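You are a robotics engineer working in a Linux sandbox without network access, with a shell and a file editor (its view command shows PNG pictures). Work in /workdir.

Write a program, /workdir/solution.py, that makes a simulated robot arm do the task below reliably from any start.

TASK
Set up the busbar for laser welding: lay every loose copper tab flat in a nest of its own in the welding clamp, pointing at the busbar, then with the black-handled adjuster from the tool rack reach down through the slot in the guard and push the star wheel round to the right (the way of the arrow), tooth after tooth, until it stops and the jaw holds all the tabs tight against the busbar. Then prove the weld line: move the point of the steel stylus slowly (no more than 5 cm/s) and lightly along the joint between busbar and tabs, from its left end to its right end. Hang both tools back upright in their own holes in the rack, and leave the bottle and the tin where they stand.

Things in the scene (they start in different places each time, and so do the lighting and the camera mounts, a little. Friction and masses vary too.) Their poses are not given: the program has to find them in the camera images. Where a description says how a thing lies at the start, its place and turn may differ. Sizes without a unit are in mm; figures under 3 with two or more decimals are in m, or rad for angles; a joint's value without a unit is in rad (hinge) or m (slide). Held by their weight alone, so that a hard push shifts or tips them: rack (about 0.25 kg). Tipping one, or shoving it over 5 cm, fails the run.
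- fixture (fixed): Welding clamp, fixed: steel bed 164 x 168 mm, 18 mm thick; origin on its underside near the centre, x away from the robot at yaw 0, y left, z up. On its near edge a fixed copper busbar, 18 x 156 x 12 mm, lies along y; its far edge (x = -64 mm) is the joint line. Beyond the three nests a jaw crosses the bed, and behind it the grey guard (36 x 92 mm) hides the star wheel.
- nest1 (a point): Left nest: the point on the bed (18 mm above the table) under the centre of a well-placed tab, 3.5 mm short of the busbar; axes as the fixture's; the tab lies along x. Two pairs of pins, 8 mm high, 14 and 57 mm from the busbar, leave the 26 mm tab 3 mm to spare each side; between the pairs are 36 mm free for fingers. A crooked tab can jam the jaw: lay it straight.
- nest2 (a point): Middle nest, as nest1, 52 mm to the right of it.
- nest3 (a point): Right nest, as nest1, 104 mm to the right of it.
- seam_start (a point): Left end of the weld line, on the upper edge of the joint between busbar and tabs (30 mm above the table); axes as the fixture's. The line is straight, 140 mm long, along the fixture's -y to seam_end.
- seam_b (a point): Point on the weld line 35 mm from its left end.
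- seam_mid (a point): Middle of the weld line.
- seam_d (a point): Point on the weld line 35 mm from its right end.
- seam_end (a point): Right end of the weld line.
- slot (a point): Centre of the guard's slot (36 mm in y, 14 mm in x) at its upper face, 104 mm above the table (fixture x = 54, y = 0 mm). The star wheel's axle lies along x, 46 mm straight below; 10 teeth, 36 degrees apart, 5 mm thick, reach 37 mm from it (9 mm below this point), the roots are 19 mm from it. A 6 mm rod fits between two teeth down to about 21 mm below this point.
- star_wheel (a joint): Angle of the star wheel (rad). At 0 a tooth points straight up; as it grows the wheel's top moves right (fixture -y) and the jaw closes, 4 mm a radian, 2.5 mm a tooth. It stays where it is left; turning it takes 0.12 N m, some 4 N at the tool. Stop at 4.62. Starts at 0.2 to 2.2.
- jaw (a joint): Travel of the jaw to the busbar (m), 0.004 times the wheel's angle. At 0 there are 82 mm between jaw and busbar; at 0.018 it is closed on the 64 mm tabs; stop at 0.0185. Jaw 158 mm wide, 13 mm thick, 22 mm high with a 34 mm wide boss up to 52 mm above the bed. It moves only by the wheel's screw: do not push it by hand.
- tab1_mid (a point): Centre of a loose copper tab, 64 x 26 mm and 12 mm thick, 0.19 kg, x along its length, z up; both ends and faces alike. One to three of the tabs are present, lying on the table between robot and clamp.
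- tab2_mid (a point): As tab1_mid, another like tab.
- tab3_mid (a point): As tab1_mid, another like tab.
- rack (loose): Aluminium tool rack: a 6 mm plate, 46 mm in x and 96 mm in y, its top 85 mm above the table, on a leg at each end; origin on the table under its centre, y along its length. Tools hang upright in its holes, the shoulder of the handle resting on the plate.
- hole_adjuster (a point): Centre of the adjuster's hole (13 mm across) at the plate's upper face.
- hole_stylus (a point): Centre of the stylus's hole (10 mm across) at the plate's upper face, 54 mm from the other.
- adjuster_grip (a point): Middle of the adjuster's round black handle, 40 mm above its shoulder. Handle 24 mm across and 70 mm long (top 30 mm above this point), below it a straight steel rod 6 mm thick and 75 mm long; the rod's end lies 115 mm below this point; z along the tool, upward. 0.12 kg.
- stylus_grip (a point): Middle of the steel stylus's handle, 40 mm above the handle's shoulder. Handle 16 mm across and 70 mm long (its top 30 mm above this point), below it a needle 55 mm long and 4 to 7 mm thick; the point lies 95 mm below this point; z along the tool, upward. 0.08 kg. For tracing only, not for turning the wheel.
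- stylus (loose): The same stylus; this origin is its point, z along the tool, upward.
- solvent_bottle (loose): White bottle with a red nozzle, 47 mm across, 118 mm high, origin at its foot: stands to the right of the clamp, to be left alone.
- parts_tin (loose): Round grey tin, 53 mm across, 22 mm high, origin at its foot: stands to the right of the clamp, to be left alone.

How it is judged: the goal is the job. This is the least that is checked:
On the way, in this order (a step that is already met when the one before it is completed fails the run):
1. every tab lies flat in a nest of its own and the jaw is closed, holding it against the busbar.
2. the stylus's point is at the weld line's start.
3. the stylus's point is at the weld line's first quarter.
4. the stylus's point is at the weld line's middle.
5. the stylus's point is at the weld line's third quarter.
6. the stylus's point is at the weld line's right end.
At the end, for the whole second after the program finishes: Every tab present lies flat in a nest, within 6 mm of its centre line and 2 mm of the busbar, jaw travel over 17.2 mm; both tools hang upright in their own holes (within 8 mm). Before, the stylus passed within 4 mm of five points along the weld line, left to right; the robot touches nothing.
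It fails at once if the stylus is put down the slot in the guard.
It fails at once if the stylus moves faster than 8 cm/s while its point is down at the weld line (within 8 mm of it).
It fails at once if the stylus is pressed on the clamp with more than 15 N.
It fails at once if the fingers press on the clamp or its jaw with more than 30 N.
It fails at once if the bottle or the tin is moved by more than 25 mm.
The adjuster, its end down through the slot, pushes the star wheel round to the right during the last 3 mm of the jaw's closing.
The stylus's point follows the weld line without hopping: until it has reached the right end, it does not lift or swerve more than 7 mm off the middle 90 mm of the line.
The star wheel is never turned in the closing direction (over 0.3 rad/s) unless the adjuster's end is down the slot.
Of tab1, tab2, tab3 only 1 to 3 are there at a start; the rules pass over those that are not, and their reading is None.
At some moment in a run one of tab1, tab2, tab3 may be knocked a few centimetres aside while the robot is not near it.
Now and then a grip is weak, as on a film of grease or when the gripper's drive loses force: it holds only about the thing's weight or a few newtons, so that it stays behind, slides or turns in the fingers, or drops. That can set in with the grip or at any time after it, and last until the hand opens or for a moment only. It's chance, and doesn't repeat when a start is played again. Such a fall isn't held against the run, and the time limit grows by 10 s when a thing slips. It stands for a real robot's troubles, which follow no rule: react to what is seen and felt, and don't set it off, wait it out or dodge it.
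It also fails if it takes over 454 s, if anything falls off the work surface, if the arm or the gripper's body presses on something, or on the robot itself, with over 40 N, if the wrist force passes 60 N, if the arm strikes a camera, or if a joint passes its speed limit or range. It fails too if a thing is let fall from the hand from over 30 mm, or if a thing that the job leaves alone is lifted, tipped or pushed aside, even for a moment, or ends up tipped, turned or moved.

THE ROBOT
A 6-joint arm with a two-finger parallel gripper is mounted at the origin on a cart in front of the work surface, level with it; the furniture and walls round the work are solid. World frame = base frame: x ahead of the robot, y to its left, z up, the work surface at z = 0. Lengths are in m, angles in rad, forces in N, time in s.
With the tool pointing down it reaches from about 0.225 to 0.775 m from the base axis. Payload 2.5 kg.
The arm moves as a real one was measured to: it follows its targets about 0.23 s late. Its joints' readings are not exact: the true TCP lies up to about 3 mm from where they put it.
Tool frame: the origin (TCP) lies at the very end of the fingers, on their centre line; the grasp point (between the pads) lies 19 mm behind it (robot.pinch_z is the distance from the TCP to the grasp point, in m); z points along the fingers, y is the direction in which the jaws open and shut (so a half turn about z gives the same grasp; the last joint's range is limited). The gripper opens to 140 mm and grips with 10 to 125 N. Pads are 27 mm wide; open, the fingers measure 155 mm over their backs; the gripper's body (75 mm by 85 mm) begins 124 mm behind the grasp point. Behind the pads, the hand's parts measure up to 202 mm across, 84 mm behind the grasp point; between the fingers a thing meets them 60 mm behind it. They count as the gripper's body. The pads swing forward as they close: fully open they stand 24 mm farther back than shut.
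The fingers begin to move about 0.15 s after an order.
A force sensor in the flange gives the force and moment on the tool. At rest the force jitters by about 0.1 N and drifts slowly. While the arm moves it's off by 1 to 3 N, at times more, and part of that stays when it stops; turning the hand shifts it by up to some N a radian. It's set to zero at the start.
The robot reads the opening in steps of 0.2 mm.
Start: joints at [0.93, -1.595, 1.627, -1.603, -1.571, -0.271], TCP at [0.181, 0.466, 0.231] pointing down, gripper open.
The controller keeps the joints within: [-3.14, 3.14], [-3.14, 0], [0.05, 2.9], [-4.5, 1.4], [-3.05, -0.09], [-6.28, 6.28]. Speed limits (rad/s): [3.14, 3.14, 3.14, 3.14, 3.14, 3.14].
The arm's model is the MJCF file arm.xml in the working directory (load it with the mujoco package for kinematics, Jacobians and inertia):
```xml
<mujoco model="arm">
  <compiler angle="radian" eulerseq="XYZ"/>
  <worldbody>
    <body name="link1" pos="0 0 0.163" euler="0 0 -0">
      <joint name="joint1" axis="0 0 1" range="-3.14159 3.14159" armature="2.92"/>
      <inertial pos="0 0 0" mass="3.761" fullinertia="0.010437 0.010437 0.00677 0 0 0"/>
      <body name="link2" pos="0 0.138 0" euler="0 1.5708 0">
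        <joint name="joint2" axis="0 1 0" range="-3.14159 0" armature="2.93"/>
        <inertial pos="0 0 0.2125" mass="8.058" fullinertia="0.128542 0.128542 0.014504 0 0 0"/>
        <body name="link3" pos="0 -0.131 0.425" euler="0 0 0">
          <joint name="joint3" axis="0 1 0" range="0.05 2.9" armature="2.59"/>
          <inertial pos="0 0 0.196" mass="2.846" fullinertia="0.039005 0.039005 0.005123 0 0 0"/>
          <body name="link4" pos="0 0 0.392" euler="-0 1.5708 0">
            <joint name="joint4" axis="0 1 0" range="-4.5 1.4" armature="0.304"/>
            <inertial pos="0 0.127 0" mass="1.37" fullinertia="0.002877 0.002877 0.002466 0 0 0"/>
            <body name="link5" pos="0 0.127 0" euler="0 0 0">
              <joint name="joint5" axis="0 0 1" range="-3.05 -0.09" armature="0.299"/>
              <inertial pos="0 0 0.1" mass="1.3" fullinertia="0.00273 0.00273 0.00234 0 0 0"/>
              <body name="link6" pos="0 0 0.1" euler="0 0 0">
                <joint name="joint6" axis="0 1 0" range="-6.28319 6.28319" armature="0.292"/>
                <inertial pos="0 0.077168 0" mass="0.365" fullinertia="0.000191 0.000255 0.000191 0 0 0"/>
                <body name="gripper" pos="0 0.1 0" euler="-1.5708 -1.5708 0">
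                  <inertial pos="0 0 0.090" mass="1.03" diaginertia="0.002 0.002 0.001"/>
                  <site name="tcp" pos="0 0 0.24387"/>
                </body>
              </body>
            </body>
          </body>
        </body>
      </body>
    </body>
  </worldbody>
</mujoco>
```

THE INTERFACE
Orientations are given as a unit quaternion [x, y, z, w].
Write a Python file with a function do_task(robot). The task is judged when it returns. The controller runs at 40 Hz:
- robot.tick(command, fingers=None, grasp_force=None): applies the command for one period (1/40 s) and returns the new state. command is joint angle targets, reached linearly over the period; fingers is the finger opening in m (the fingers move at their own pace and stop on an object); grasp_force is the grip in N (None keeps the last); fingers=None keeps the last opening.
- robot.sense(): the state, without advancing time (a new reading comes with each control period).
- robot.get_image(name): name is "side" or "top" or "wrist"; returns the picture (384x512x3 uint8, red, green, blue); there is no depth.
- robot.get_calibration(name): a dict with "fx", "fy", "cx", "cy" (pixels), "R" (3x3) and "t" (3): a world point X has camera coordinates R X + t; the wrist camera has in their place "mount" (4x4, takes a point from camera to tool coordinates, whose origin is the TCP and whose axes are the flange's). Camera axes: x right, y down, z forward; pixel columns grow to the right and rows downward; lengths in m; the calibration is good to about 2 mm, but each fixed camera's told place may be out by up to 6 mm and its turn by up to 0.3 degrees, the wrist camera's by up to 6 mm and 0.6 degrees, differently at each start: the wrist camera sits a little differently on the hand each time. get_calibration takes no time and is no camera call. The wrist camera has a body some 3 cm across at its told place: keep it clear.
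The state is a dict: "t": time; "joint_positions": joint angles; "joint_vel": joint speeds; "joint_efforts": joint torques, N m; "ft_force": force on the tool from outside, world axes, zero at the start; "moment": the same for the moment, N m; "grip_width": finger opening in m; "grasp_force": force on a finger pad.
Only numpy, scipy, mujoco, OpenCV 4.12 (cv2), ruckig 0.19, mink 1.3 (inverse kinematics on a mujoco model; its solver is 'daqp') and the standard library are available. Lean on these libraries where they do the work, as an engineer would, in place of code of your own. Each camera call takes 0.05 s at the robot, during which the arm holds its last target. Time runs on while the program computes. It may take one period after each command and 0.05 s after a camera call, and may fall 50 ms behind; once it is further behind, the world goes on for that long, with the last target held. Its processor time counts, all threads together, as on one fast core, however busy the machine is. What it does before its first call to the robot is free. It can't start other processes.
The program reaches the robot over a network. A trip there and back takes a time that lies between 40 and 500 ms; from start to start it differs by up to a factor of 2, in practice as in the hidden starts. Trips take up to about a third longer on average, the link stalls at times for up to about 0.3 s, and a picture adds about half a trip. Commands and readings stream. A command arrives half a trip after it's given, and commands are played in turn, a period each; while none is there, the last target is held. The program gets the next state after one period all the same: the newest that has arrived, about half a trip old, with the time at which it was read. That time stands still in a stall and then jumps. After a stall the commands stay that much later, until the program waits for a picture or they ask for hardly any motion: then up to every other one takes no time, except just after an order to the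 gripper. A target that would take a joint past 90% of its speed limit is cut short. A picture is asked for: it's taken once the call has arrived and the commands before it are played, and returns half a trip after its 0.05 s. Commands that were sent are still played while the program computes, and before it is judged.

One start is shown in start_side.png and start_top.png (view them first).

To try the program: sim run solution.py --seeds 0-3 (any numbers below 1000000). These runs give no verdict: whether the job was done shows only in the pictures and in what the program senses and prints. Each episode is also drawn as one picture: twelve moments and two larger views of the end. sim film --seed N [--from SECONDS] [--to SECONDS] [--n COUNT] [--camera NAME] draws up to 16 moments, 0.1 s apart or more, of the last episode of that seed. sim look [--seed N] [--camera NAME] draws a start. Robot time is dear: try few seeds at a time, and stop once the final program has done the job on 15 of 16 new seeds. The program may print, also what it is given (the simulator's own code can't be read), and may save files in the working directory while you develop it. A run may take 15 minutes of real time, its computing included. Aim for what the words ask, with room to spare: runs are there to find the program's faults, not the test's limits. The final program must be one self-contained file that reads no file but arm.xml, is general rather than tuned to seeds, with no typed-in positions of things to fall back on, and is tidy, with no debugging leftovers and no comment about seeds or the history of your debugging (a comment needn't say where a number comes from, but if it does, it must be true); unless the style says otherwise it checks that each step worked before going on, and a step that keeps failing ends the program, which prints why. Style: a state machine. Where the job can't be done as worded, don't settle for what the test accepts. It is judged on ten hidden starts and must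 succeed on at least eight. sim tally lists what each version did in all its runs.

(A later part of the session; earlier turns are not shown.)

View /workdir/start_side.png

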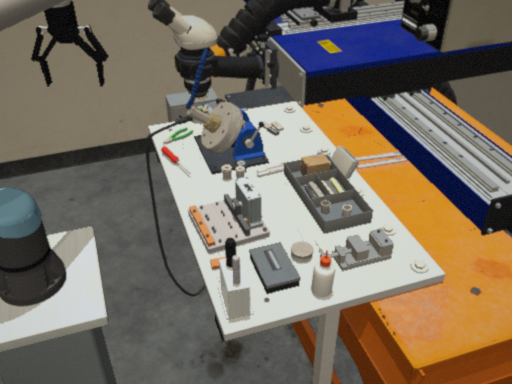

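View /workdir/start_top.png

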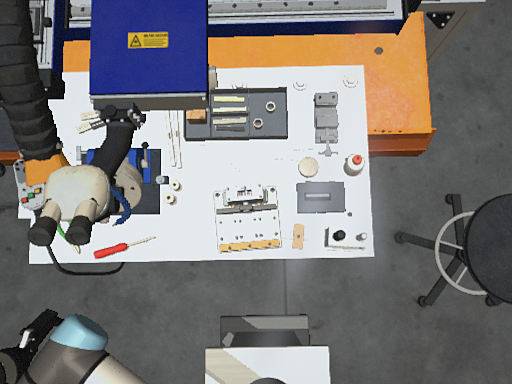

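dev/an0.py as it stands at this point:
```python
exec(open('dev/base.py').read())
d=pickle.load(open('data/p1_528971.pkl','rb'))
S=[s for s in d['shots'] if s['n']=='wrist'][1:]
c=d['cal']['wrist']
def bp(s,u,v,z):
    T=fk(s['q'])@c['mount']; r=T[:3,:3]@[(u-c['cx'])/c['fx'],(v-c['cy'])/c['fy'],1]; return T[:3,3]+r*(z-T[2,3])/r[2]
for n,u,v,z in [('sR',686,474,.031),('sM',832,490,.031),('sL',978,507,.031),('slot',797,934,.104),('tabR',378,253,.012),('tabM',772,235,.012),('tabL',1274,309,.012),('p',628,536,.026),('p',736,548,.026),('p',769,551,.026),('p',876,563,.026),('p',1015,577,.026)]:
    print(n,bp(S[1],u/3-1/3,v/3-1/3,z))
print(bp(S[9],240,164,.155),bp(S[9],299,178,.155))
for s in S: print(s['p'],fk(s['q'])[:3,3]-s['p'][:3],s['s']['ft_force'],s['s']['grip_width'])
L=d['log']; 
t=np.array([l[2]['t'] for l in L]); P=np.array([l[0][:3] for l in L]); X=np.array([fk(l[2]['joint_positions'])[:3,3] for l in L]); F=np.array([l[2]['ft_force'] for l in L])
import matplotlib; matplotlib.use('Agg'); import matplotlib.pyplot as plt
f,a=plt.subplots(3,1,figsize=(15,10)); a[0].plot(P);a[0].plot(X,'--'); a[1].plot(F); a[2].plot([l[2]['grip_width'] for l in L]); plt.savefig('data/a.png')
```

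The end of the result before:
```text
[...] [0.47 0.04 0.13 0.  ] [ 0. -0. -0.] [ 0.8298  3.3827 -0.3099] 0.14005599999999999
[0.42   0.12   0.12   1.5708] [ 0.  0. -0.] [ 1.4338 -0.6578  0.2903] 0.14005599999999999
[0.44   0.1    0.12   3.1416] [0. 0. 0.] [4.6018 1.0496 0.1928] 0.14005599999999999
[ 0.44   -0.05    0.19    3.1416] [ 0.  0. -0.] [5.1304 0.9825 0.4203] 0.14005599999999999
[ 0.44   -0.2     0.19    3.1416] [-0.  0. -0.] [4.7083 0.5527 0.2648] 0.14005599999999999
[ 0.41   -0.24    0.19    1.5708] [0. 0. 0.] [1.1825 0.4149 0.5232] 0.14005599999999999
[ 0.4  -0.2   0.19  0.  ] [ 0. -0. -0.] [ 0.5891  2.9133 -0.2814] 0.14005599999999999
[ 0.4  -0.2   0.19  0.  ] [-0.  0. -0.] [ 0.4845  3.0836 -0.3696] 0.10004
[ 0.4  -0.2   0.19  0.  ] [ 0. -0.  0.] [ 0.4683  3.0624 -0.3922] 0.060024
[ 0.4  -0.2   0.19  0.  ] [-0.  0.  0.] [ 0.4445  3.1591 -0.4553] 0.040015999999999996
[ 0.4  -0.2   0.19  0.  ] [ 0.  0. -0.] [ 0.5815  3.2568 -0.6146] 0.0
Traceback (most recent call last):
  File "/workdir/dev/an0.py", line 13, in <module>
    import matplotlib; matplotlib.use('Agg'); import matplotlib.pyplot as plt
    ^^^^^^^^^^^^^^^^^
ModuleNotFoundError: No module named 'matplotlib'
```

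```bash
cd /workdir; cat > dev/plot.py <<'E'
import numpy as np, cv2
def plot(series,fn,x=None,W=1500,H=260):
    out=[]
    cols=[(0,0,220),(0,150,0),(220,0,0),(0,160,220),(160,0,160),(120,120,0)]
    for name,Y in series:
        Y=np.array(Y,float); Y=Y.reshape(len(Y),-1); X=np.arange(len(Y)) if x is None else np.array(x)
        im=np.full((H,W,3),255,np.uint8); lo,hi=np.nanmin(Y),np.nanmax(Y)+1e-9
        for k in range(5):
            y=int(10+(H-30)*k/4); cv2.line(im,(60,y),(W,y),(225,225,225)); cv2.putText(im,'%.4g'%(hi-(hi-lo)*k/4),(0,y+4),0,.4,(0,0,0))
        for k in range(11):
            u=int(60+(W-70)*k/10); cv2.line(im,(u,0),(u,H-15),(225,225,225)); cv2.putText(im,'%.1f'%(X[0]+(X[-1]-X[0])*k/10),(u-20,H-3),0,.4,(0,0,0))
        for j in range(Y.shape[1]):
            p=np.c_[60+(W-70)*(X-X[0])/(X[-1]-X[0]),10+(H-30)*(hi-Y[:,j])/(hi-lo)]; cv2.polylines(im,[p.astype(np.int32)],False,cols[j%6],1)
        cv2.putText(im,name,(70,22),0,.5,(0,0,0)); out.append(im)
    cv2.imwrite(fn,np.vstack(out))
E
cat dev/base.py > dev/p2.py; cat >> dev/p2.py <<'E'
def do_task(robot):
    a=A(robot)
    pi=np.pi
    a.move([0.33,0.2,0.23,pi*0.75])
    for p in ([0.60,0.05,0.125,pi],[0.665,0.04,0.125,pi],[0.58,0.01,0.125,pi/2],[0.58,0.09,0.125,1.5*pi],[0.53,0.05,0.125,0],[0.52,0.05,0.04,0],[0.50,0.05,0.18,0],[0.40,-0.21,0.18,0],[0.48,-0.21,0.18,pi],[0.44,-0.16,0.18,1.5*pi],[0.44,-0.25,0.18,pi/2]):
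        a.move(p); a.wait(0.6); a.shot()
    a.move([0.44,0.12,0.18,pi]); a.wait(1.5,fingers=0.0)
    a.move([0.44,0.12,0.008,pi]); a.wait(1.5); a.shot('side')
    f0=a.s['ft_force'][2]
    for i in range(800):
        a.p[2]-=0.001/40; a.q=ik(pose(a.p),a.q); a.tick()
        if a.s['ft_force'][2]-f0>4: break
    print(a.p, a.s); a.wait(2)
    print(a.s)
    a.move(a.p+[0,0,0.01,0]); a.wait(1)
    a.save('p2')
E
sim run dev/p2.py --seeds 4; python3 -c "
exec(open('dev/base.py').read());exec(open('dev/plot.py').read())
import glob
d=pickle.load(open(glob.glob('data/p2*pkl')[0],'rb'))
S=[s['im'][...,::-1] for s in d['shots'] if s['n']=='wrist']
cv2.imwrite('data/m.png',np.vstack([np.hstack((S+S)[k*3:k*3+3]) for k in range(4)]))
cv2.imwrite('data/a.png',np.vstack([np.hstack([cv2.resize(S[i][40:330,110:410],None,fx=3,fy=3,interpolation=cv2.INTER_CUBIC) for i in j]) for j in ((1,2),(8,10))]))
L=d['log'][-600:]
t=np.array([l[2]['t'] for l in L]); P=np.array([l[0][:3] for l in L]); X=np.array([fk(l[2]['joint_positions'])[:3,3] for l in L]); F=np.array([l[2]['ft_force'] for l in L])
plot([('z',np.c_[P[:,2],X[:,2]]*1000),('F',F),('xy',(X-P)[:,:2]*1000)],'data/b.png')
"
```

View /workdir/data/m.png

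View /workdir/data/a.png

View /workdir/data/b.png

```text
seed 4: ran (61.22 s)
  peaks (forces smoothed over 0.04 s; joint_speed as a share of its limit): {'wrist_N': 22.28, 'joint_speed': 0.56}
  printed:
    [ 0.44    0.12   -0.0009  3.1416] {'t': 56.05, 'joint_positions': array([-0.0319, -1.5033,  2.1733, -2.2409, -1.5708, -3.1735]), 'joint_vel': array([ 0.0011,  0.0006,  0.0003, -0.0014, -0.0016,  0.0006]), 'joint_efforts': array([ -0.237 , -20.4918, -18.4999,  -2.8651,   0.036 ,  -0.0472]), 'ft_force': array([2.6752, 0.5699, 4.9904]), 'moment': array([ 0.0085,  0.5463, -0.0284]), 'grasp_force': 2.3050208123640914, 'grip_width': 0.0}
    {'t': 58.0417, 'joint_positions': array([-0.0318, -1.5033,  2.1737, -2.2419, -1.571 , -3.1736]), 'joint_vel': array([ 0.    ,  0.0005,  0.    ,  0.0006, -0.0016, -0.0005]), 'joint_efforts': array([ -0.97  , -14.9563, -16.5662,  -3.8813,   0.2558,  -0.0146]), 'ft_force': array([-4.5678,  0.1425, 20.5579]), 'moment': array([-0.1093,  3.0829, -0.0444]), 'grasp_force': 10.051666118670255, 'grip_width': 0.0}
    25288
seed 4 drawn, picture: /workdir/pics/film_4_4.png
1 run
```

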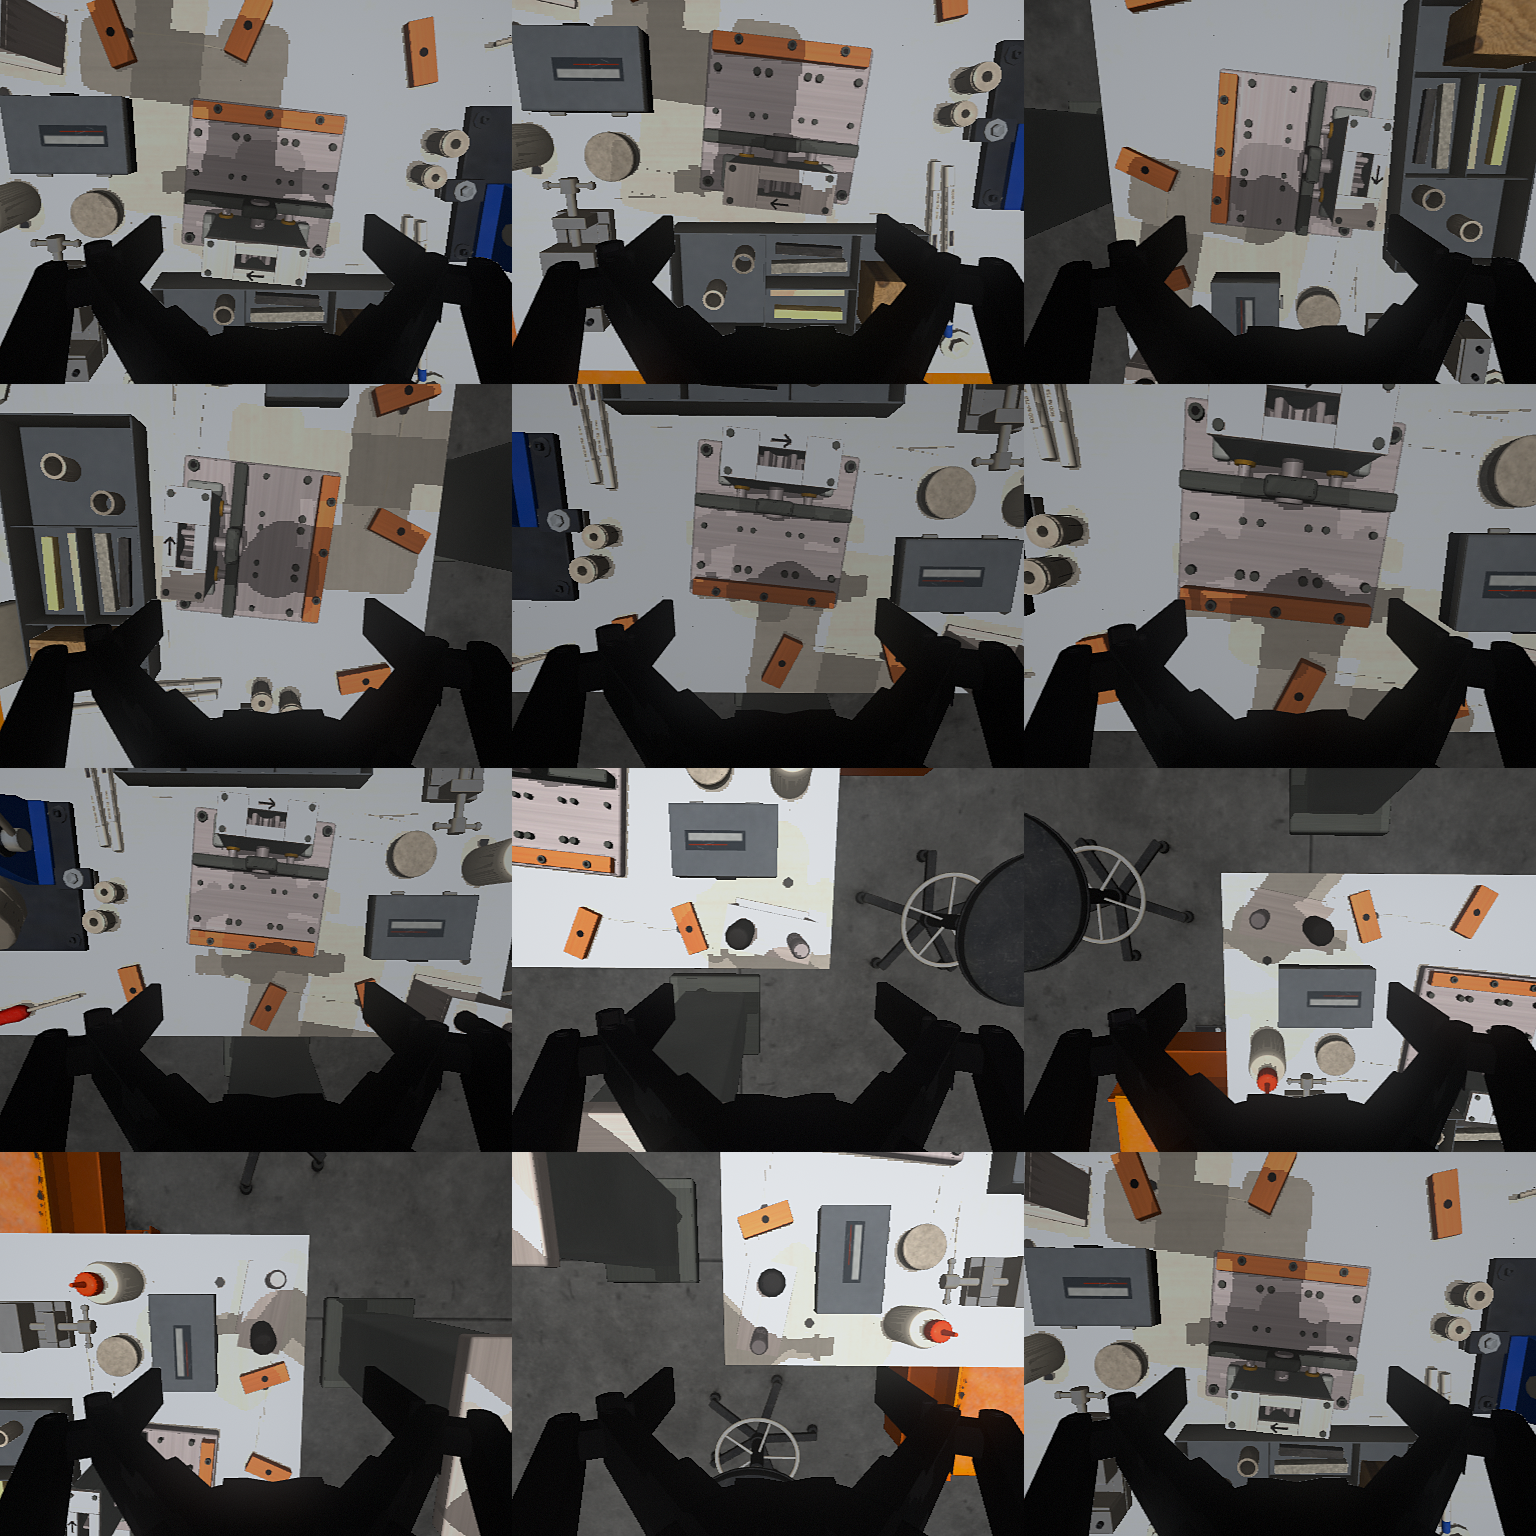

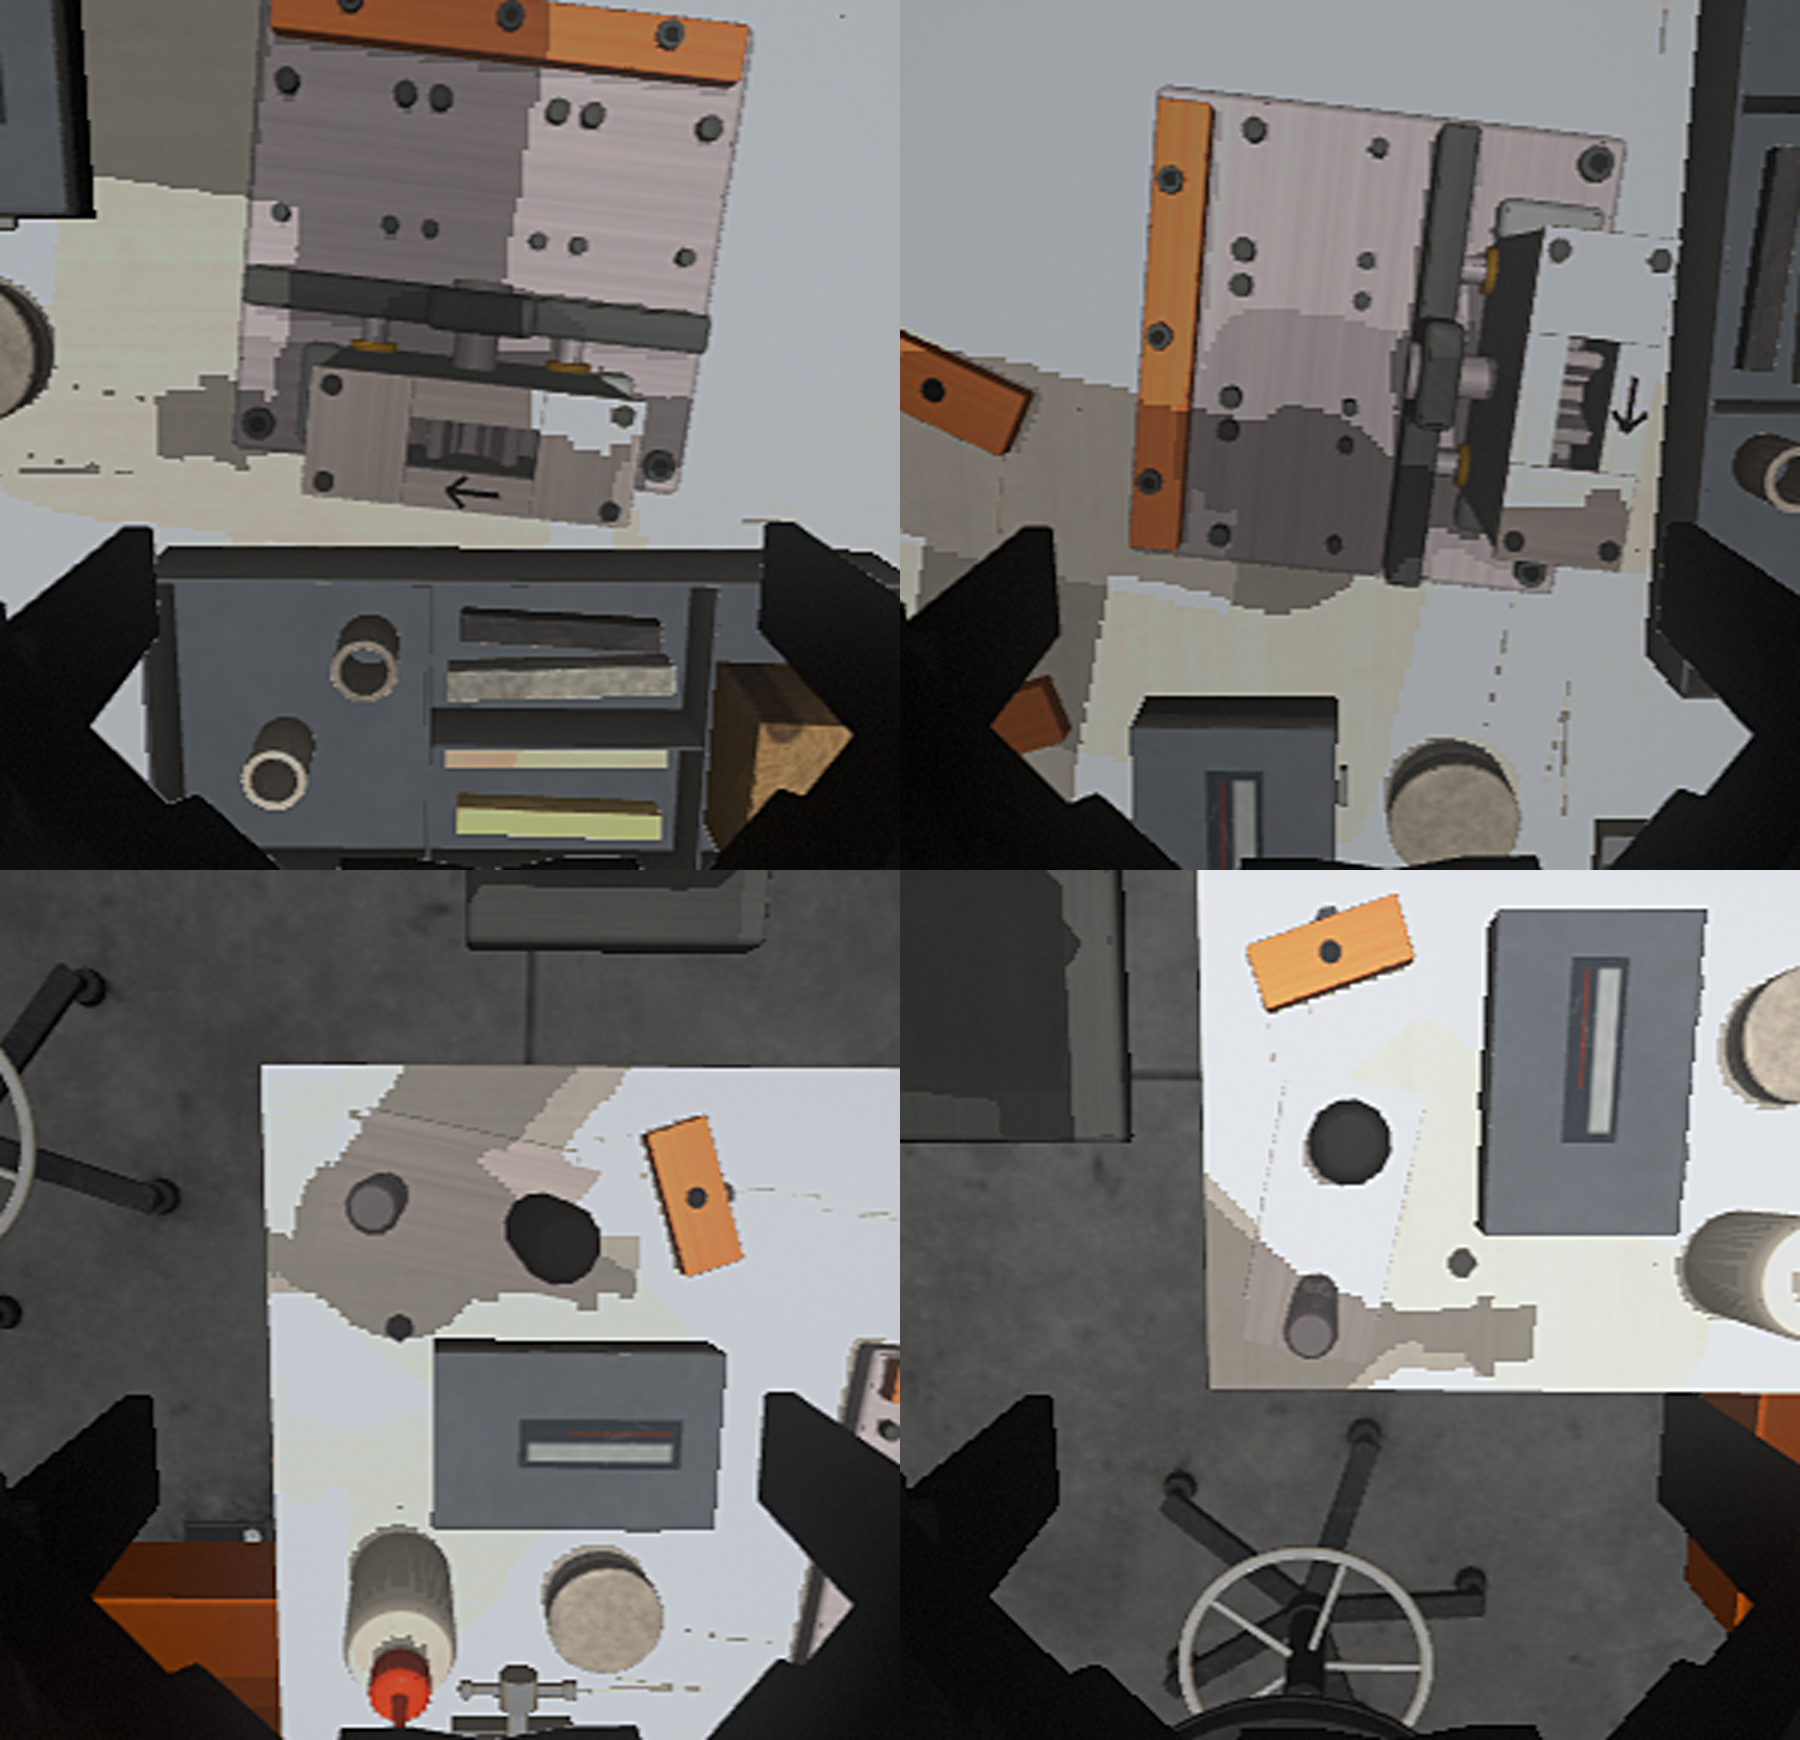

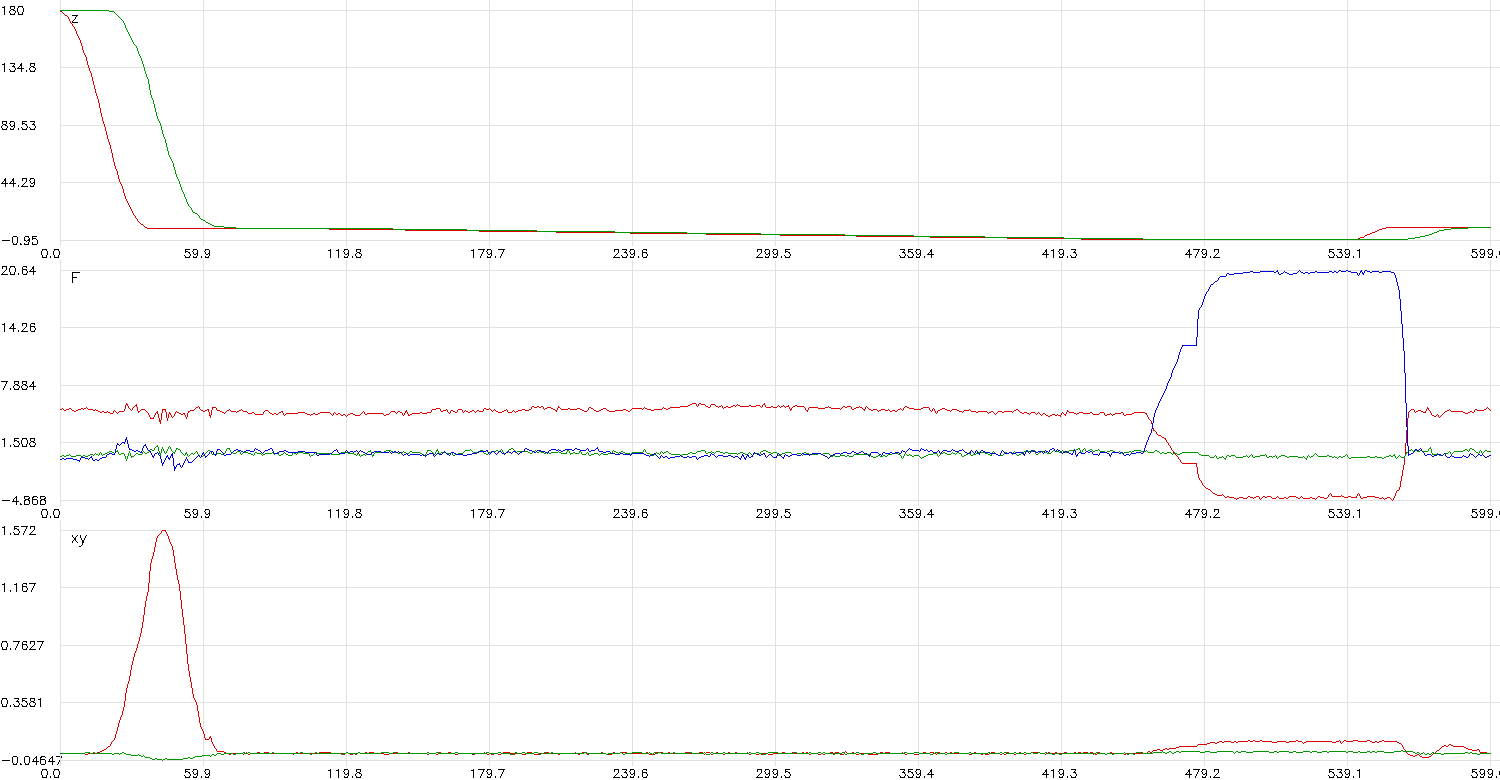

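```bash
cd /workdir; cat > dev/an1.py <<'E'
exec(open('dev/base.py').read())
from scipy.optimize import least_squares
from scipy.ndimage import map_coordinates
d1=pickle.load(open('data/p1_528971.pkl','rb'));d=pickle.load(open('data/p2_25288.pkl','rb'))
S=[s for s in d['shots'] if s['n']=='wrist'][:7]+[s for s in d1['shots'] if s['n']=='wrist'][1:5]
c=d['cal']['wrist']
F=[(-50,y,18,26,4) for y in (-72,-32,-20,20,32,72)]+[(-7,y,18,26,3) for y in (-71,-33,-19,19,33,71)]+[(-73,y,30,32,4) for y in (-52,0,52)]+[(x,y,104,105,3) for x in (41,67) for y in(-40,40)]+[(72,y,18,22,6) for y in (-74,74)]
F=np.array(F)/1000
def cam(s,x):
    E=np.eye(4); E[:3,:3]=Rot.from_rotvec(x[6:9]).as_matrix(); Mo=c['mount']@E; Mo[:3,3]+=x[3:6]
    return fk(s['q']+np.r_[0,x[9:13],0])@Mo
def proj(T,P):
    p=(P-T[:3,3])@T[:3,:3]; return p[...,:2]/p[...,2:]*c['fx']+[c['cx'],c['cy']]
def W(x,P): return P@Rot.from_euler('z',x[2]).as_matrix().T+[x[0],x[1],0]
def outline(T,x,f,n=24):
    a=np.linspace(0,2*np.pi,n,endpoint=False); ring=np.c_[f[0]+f[4]*np.cos(a),f[1]+f[4]*np.sin(a)]
    P=proj(T,W(x,np.vstack([np.c_[ring,np.full(n,z)] for z in f[2:4]]))); N=np.c_[np.cos(a),np.sin(a)]
    return P[np.argmax(N@P.T,1)],N
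def locate(L,P,N,r):
    best=np.zeros(2)
    for rr,st in ((r,1),(1,.2)):
        g=np.arange(-rr,rr+1e-6,st); G=np.stack(np.meshgrid(g,g),-1).reshape(-1,2)+best
        o=(P+N)[None]+G[:,None]; i=(P-N)[None]+G[:,None]
        e=map_coordinates(L,[o[...,1],o[...,0]],order=1)-map_coordinates(L,[i[...,1],i[...,0]],order=1)
        sc=np.tanh(e/.6).mean(1); best=G[sc.argmax()]
    return best,sc.max()
x=np.r_[.5856,.0496,-.1116,np.zeros(10)]
sig=np.r_[1,1,1,[.004]*3,[.006]*3,[.002]*4]
Ls=[np.log(s['im'].astype(np.float32).mean(2)+8) for s in S]
for it in range(4):
    obs=[]
    for k,s in enumerate(S):
        T=cam(s,x); sh=np.zeros(2)
        if it==0:
            O=[outline(T,x,f,12) for f in F[:15]]; sh,sc=locate(Ls[k],np.vstack([o[0] for o in O]),np.vstack([o[1] for o in O]),16); print(k,sh,sc)
        for j,f in enumerate(F):
            P,N=outline(T,x,f); b,sc=locate(Ls[k],P+sh,N,4 if it<2 else 2)
            if sc>.45: obs.append((k,j,proj(T,W(x,np.r_[f[:2],f[2:4].mean()]))+b+sh,sc))
    K=np.array([o[0] for o in obs]);J=np.array([o[1] for o in obs]);U=np.array([o[2] for o in obs])
    def res(y,full=False):
        x=y[:13]; C=np.c_[F[:,:2],F[:,2:4].mean(1)]; C[12:]+=y[13:].reshape(-1,3)
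        R=np.array([proj(cam(s,x),W(x,C)) for s in S])[K,J]-U
        return R if full else np.r_[R.ravel()/.3,(x/sig)[3:],y[13:]/.01]
    r=least_squares(res,np.r_[x,np.zeros(27)],loss='soft_l1',x_scale=.001); x=r.x[:13]; R=res(r.x,True)
    dF=r.x[13:].reshape(-1,3); F[12:,:2]+=dF[:,:2]; F[12:,2:4]+=dF[:,2:]
    print(len(obs),R.std(0),x*1000)
print(F*1000)
for k in range(len(S)): print(k,(K==k).sum(),R[K==k].mean(0),R[K==k].std(0))
for j in range(len(F)): print(j,(J==j).sum(),R[J==j].mean(0),R[J==j].std(0),np.mean([o[3] for o in obs if o[1]==j]))
print(np.sqrt(np.diag(np.linalg.inv(r.jac.T@r.jac)))[:13]*1000)
mx=np.max([s['im'].mean(2) for s in S],0); cv2.imwrite('data/a.png',cv2.resize(mx[190:300,130:400],None,fx=5,fy=5,interpolation=0))
print(mx[222:250:4,156:168].round()); print(mx[222:250:4,358:370].round())
print(fk(d['log'][-130][1]+np.r_[0,x[9:13],0]))
E
python3 dev/an1.py
```

```text
0 [0.4 2.4] 0.67904925
1 [0.4 3.8] 0.6606201
2 [ 2.8 -1.4] 0.7216457
3 [-3.4  0.6] 0.65994155
4 [-1.2 -3.4] 0.70787305
5 [-1.  -4.6] 0.61044407
6 [-1.4 -2.6] 0.7542526
7 [0.2 1.4] 0.7955904
8 [0.2 1.8] 0.694776
9 [ 1.8 -1. ] 0.7323543
10 [-1.  -2.8] 0.7568263
225 [0.3223 0.2912] [ 587.766    49.5215 -105.2442   -1.1097   -0.8321   -5.0406    3.0577    3.798    -2.1065   -0.1598   -0.0011    1.8755   -3.0341]
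227 [0.1897 0.2082] [ 587.9639   49.5647 -104.9008   -1.0027   -0.794    -4.8856    2.7768    3.6369   -2.106    -0.3673    0.0311    1.4913   -2.8962]
227 [0.1889 0.215 ] [ 587.7966   49.5667 -105.194    -0.9756   -0.8432   -5.0131    2.6897    3.7873   -1.919    -0.3699    0.3737    1.4379   -2.9218]
227 [0.2056 0.2084] [ 587.8596   49.538  -104.975    -1.0167   -0.7938   -4.9985    2.8325    3.6446   -2.0119   -0.3155    0.1822    1.508    -2.9835]
[[-50.     -72.      18.      26.       4.    ]
 [-50.     -32.      18.      26.       4.    ]
 [-50.     -20.      18.      26.       4.    ]
 [-50.      20.      18.      26.       4.    ]
 [-50.      32.      18.      26.       4.    ]
 [-50.      72.      18.      26.       4.    ]
 [ -7.     -71.      18.      26.       3.    ]
 [ -7.     -33.      18.      26.       3.    ]
 [ -7.     -19.      18.      26.       3.    ]
 [ -7.      19.      18.      26.       3.    ]
 [ -7.      33.      18.      26.       3.    ]
 [ -7.      71.      18.      26.       3.    ]
 [-75.3201 -51.7677  29.913   31.913    4.    ]
 [-75.5083  -0.1398  28.0295  30.0295   4.    ]
 [-75.2113  51.7922  29.0021  31.0021   4.    ]
 [ 40.4871 -39.9615 104.9826 105.9826   3.    ]
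 [ 40.6245  39.9204 104.6252 105.6252   3.    ]
 [ 67.8784 -40.2984 103.5579 104.5579   3.    ]
 [ 68.0049  40.3769 102.9158 103.9158   3.    ]
 [ 67.8012 -73.8574  19.0877  23.0877   6.    ]
 [ 67.9147  73.8507  19.0063  23.0063   6.    ]]
0 21 [0.0002 0.0246] [0.1166 0.2803]
1 21 [ 0.0035 -0.0842] [0.247  0.1394]
2 21 [-0.0071  0.0174] [0.1467 0.2289]
3 21 [-0.0267 -0.0843] [0.1541 0.1535]
4 21 [-0.0316  0.0248] [0.0932 0.1405]
5 20 [ 0.0016 -0.0252] [0.1972 0.1508]
6 21 [-0.0156 -0.0581] [0.1432 0.1509]
7 21 [-0.0768  0.0262] [0.4433 0.2473]
8 20 [0.0421 0.0828] [0.1342 0.1923]
9 21 [-0.0051  0.048 ] [0.1298 0.2792]
10 19 [0.0233 0.0658] [0.185  0.1624]
0 11 [0.0581 0.0041] [0.0926 0.075 ] 0.8538425
1 11 [0.0022 0.0404] [0.0064 0.1163] 0.8602808
2 11 [0.002  0.0223] [0.0056 0.1296] 0.85599333
3 11 [0.0021 0.0047] [0.1201 0.0842] 0.88026136
4 11 [ 0.0024 -0.0132] [0.118  0.1032] 0.88527566
5 11 [-0.0323  0.0061] [0.1162 0.088 ] 0.9012452
6 11 [-0.016  -0.0696] [0.1396 0.1543] 0.8646721
7 11 [ 0.0012 -0.0146] [0.1417 0.0985] 0.86943763
8 11 [-0.0352 -0.0324] [0.1614 0.2023] 0.8613972
9 11 [-0.0529  0.0232] [0.0893 0.1308] 0.8681214
10 11 [0.0203 0.0055] [0.1051 0.1184] 0.8647339
11 11 [-0.0505  0.0072] [0.1185 0.0104] 0.8924389
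12 11 [ 0.0604 -0.0991] [0.1907 0.1983] 0.65598285
13 11 [-0.07    0.0948] [0.2127 0.5581] 0.61775833
14 11 [ 0.088  -0.0414] [0.3673 0.3349] 0.6347408
15 11 [0.0403 0.011 ] [0.0885 0.1049] 0.9059553
16 11 [0.0809 0.0012] [0.1003 0.1917] 0.8694519
17 10 [-0.0968  0.0652] [0.1653 0.2354] 0.82948524
18 8 [-0.277   0.0915] [0.6739 0.3551] 0.84453297
19 11 [ 0.0093 -0.0246] [0.1535 0.1356] 0.78890455
20 11 [-0.0054  0.0035] [0.1044 0.1325] 0.821842
[0.4599 0.3004 0.8935 0.1587 0.1525 0.9642 0.4763 0.4442 0.6788 1.8488 0.9863 0.6556 0.6455]
[[ 24.  24.  24.  23.  14. 114. 173. 185. 191. 169. 170. 170.]
 [ 24.  23.  22.  22.  15.  85. 163. 185. 180. 176. 174. 170.]
 [ 24.  23.  23.  24.  19.  44. 155. 179. 173. 170. 170. 170.]
 [ 23.  22.  24.  22.  19.  14. 155. 179. 172. 170. 168. 168.]
 [ 22.  23.  24.  23.  21.  15.  63. 154. 175. 170. 170. 170.]
 [ 21.  24.  23.  23.  21.  16.  41. 151. 178. 170. 169. 169.]
 [ 21.  24.  23.  22.  23.  19.  15. 153. 180. 171. 170. 168.]]
[[192. 194. 193. 194. 197. 169.  88.  25.  32.  35.  34.  35.]
 [172. 172. 174. 179. 186. 137.  52.  26.  33.  35.  34.  34.]
 [178. 177. 177. 180. 190. 123.  40.  29.  34.  34.  32.  33.]
 [177. 178. 177. 180. 192. 120.  25.  30.  32.  33.  32.  33.]
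 [176. 177. 180. 185. 162.  86.  25.  32.  31.  31.  32.  32.]
 [178. 177. 180. 189. 140.  64.  26.  31.  32.  33.  32.  32.]
 [176. 177. 179. 191. 125.  38.  28.  31.  31.  31.  32.  31.]]
[[-1.     -0.     -0.0015  0.4394]
 [ 0.      1.     -0.0029  0.119 ]
 [ 0.0015 -0.0029 -1.     -0.001 ]
 [ 0.      0.      0.      1.    ]]
[ WARN:0@4.077] global loadsave.cpp:1063 imwrite_ Unsupported depth image for selected encoder is fallbacked to CV_8U.
```

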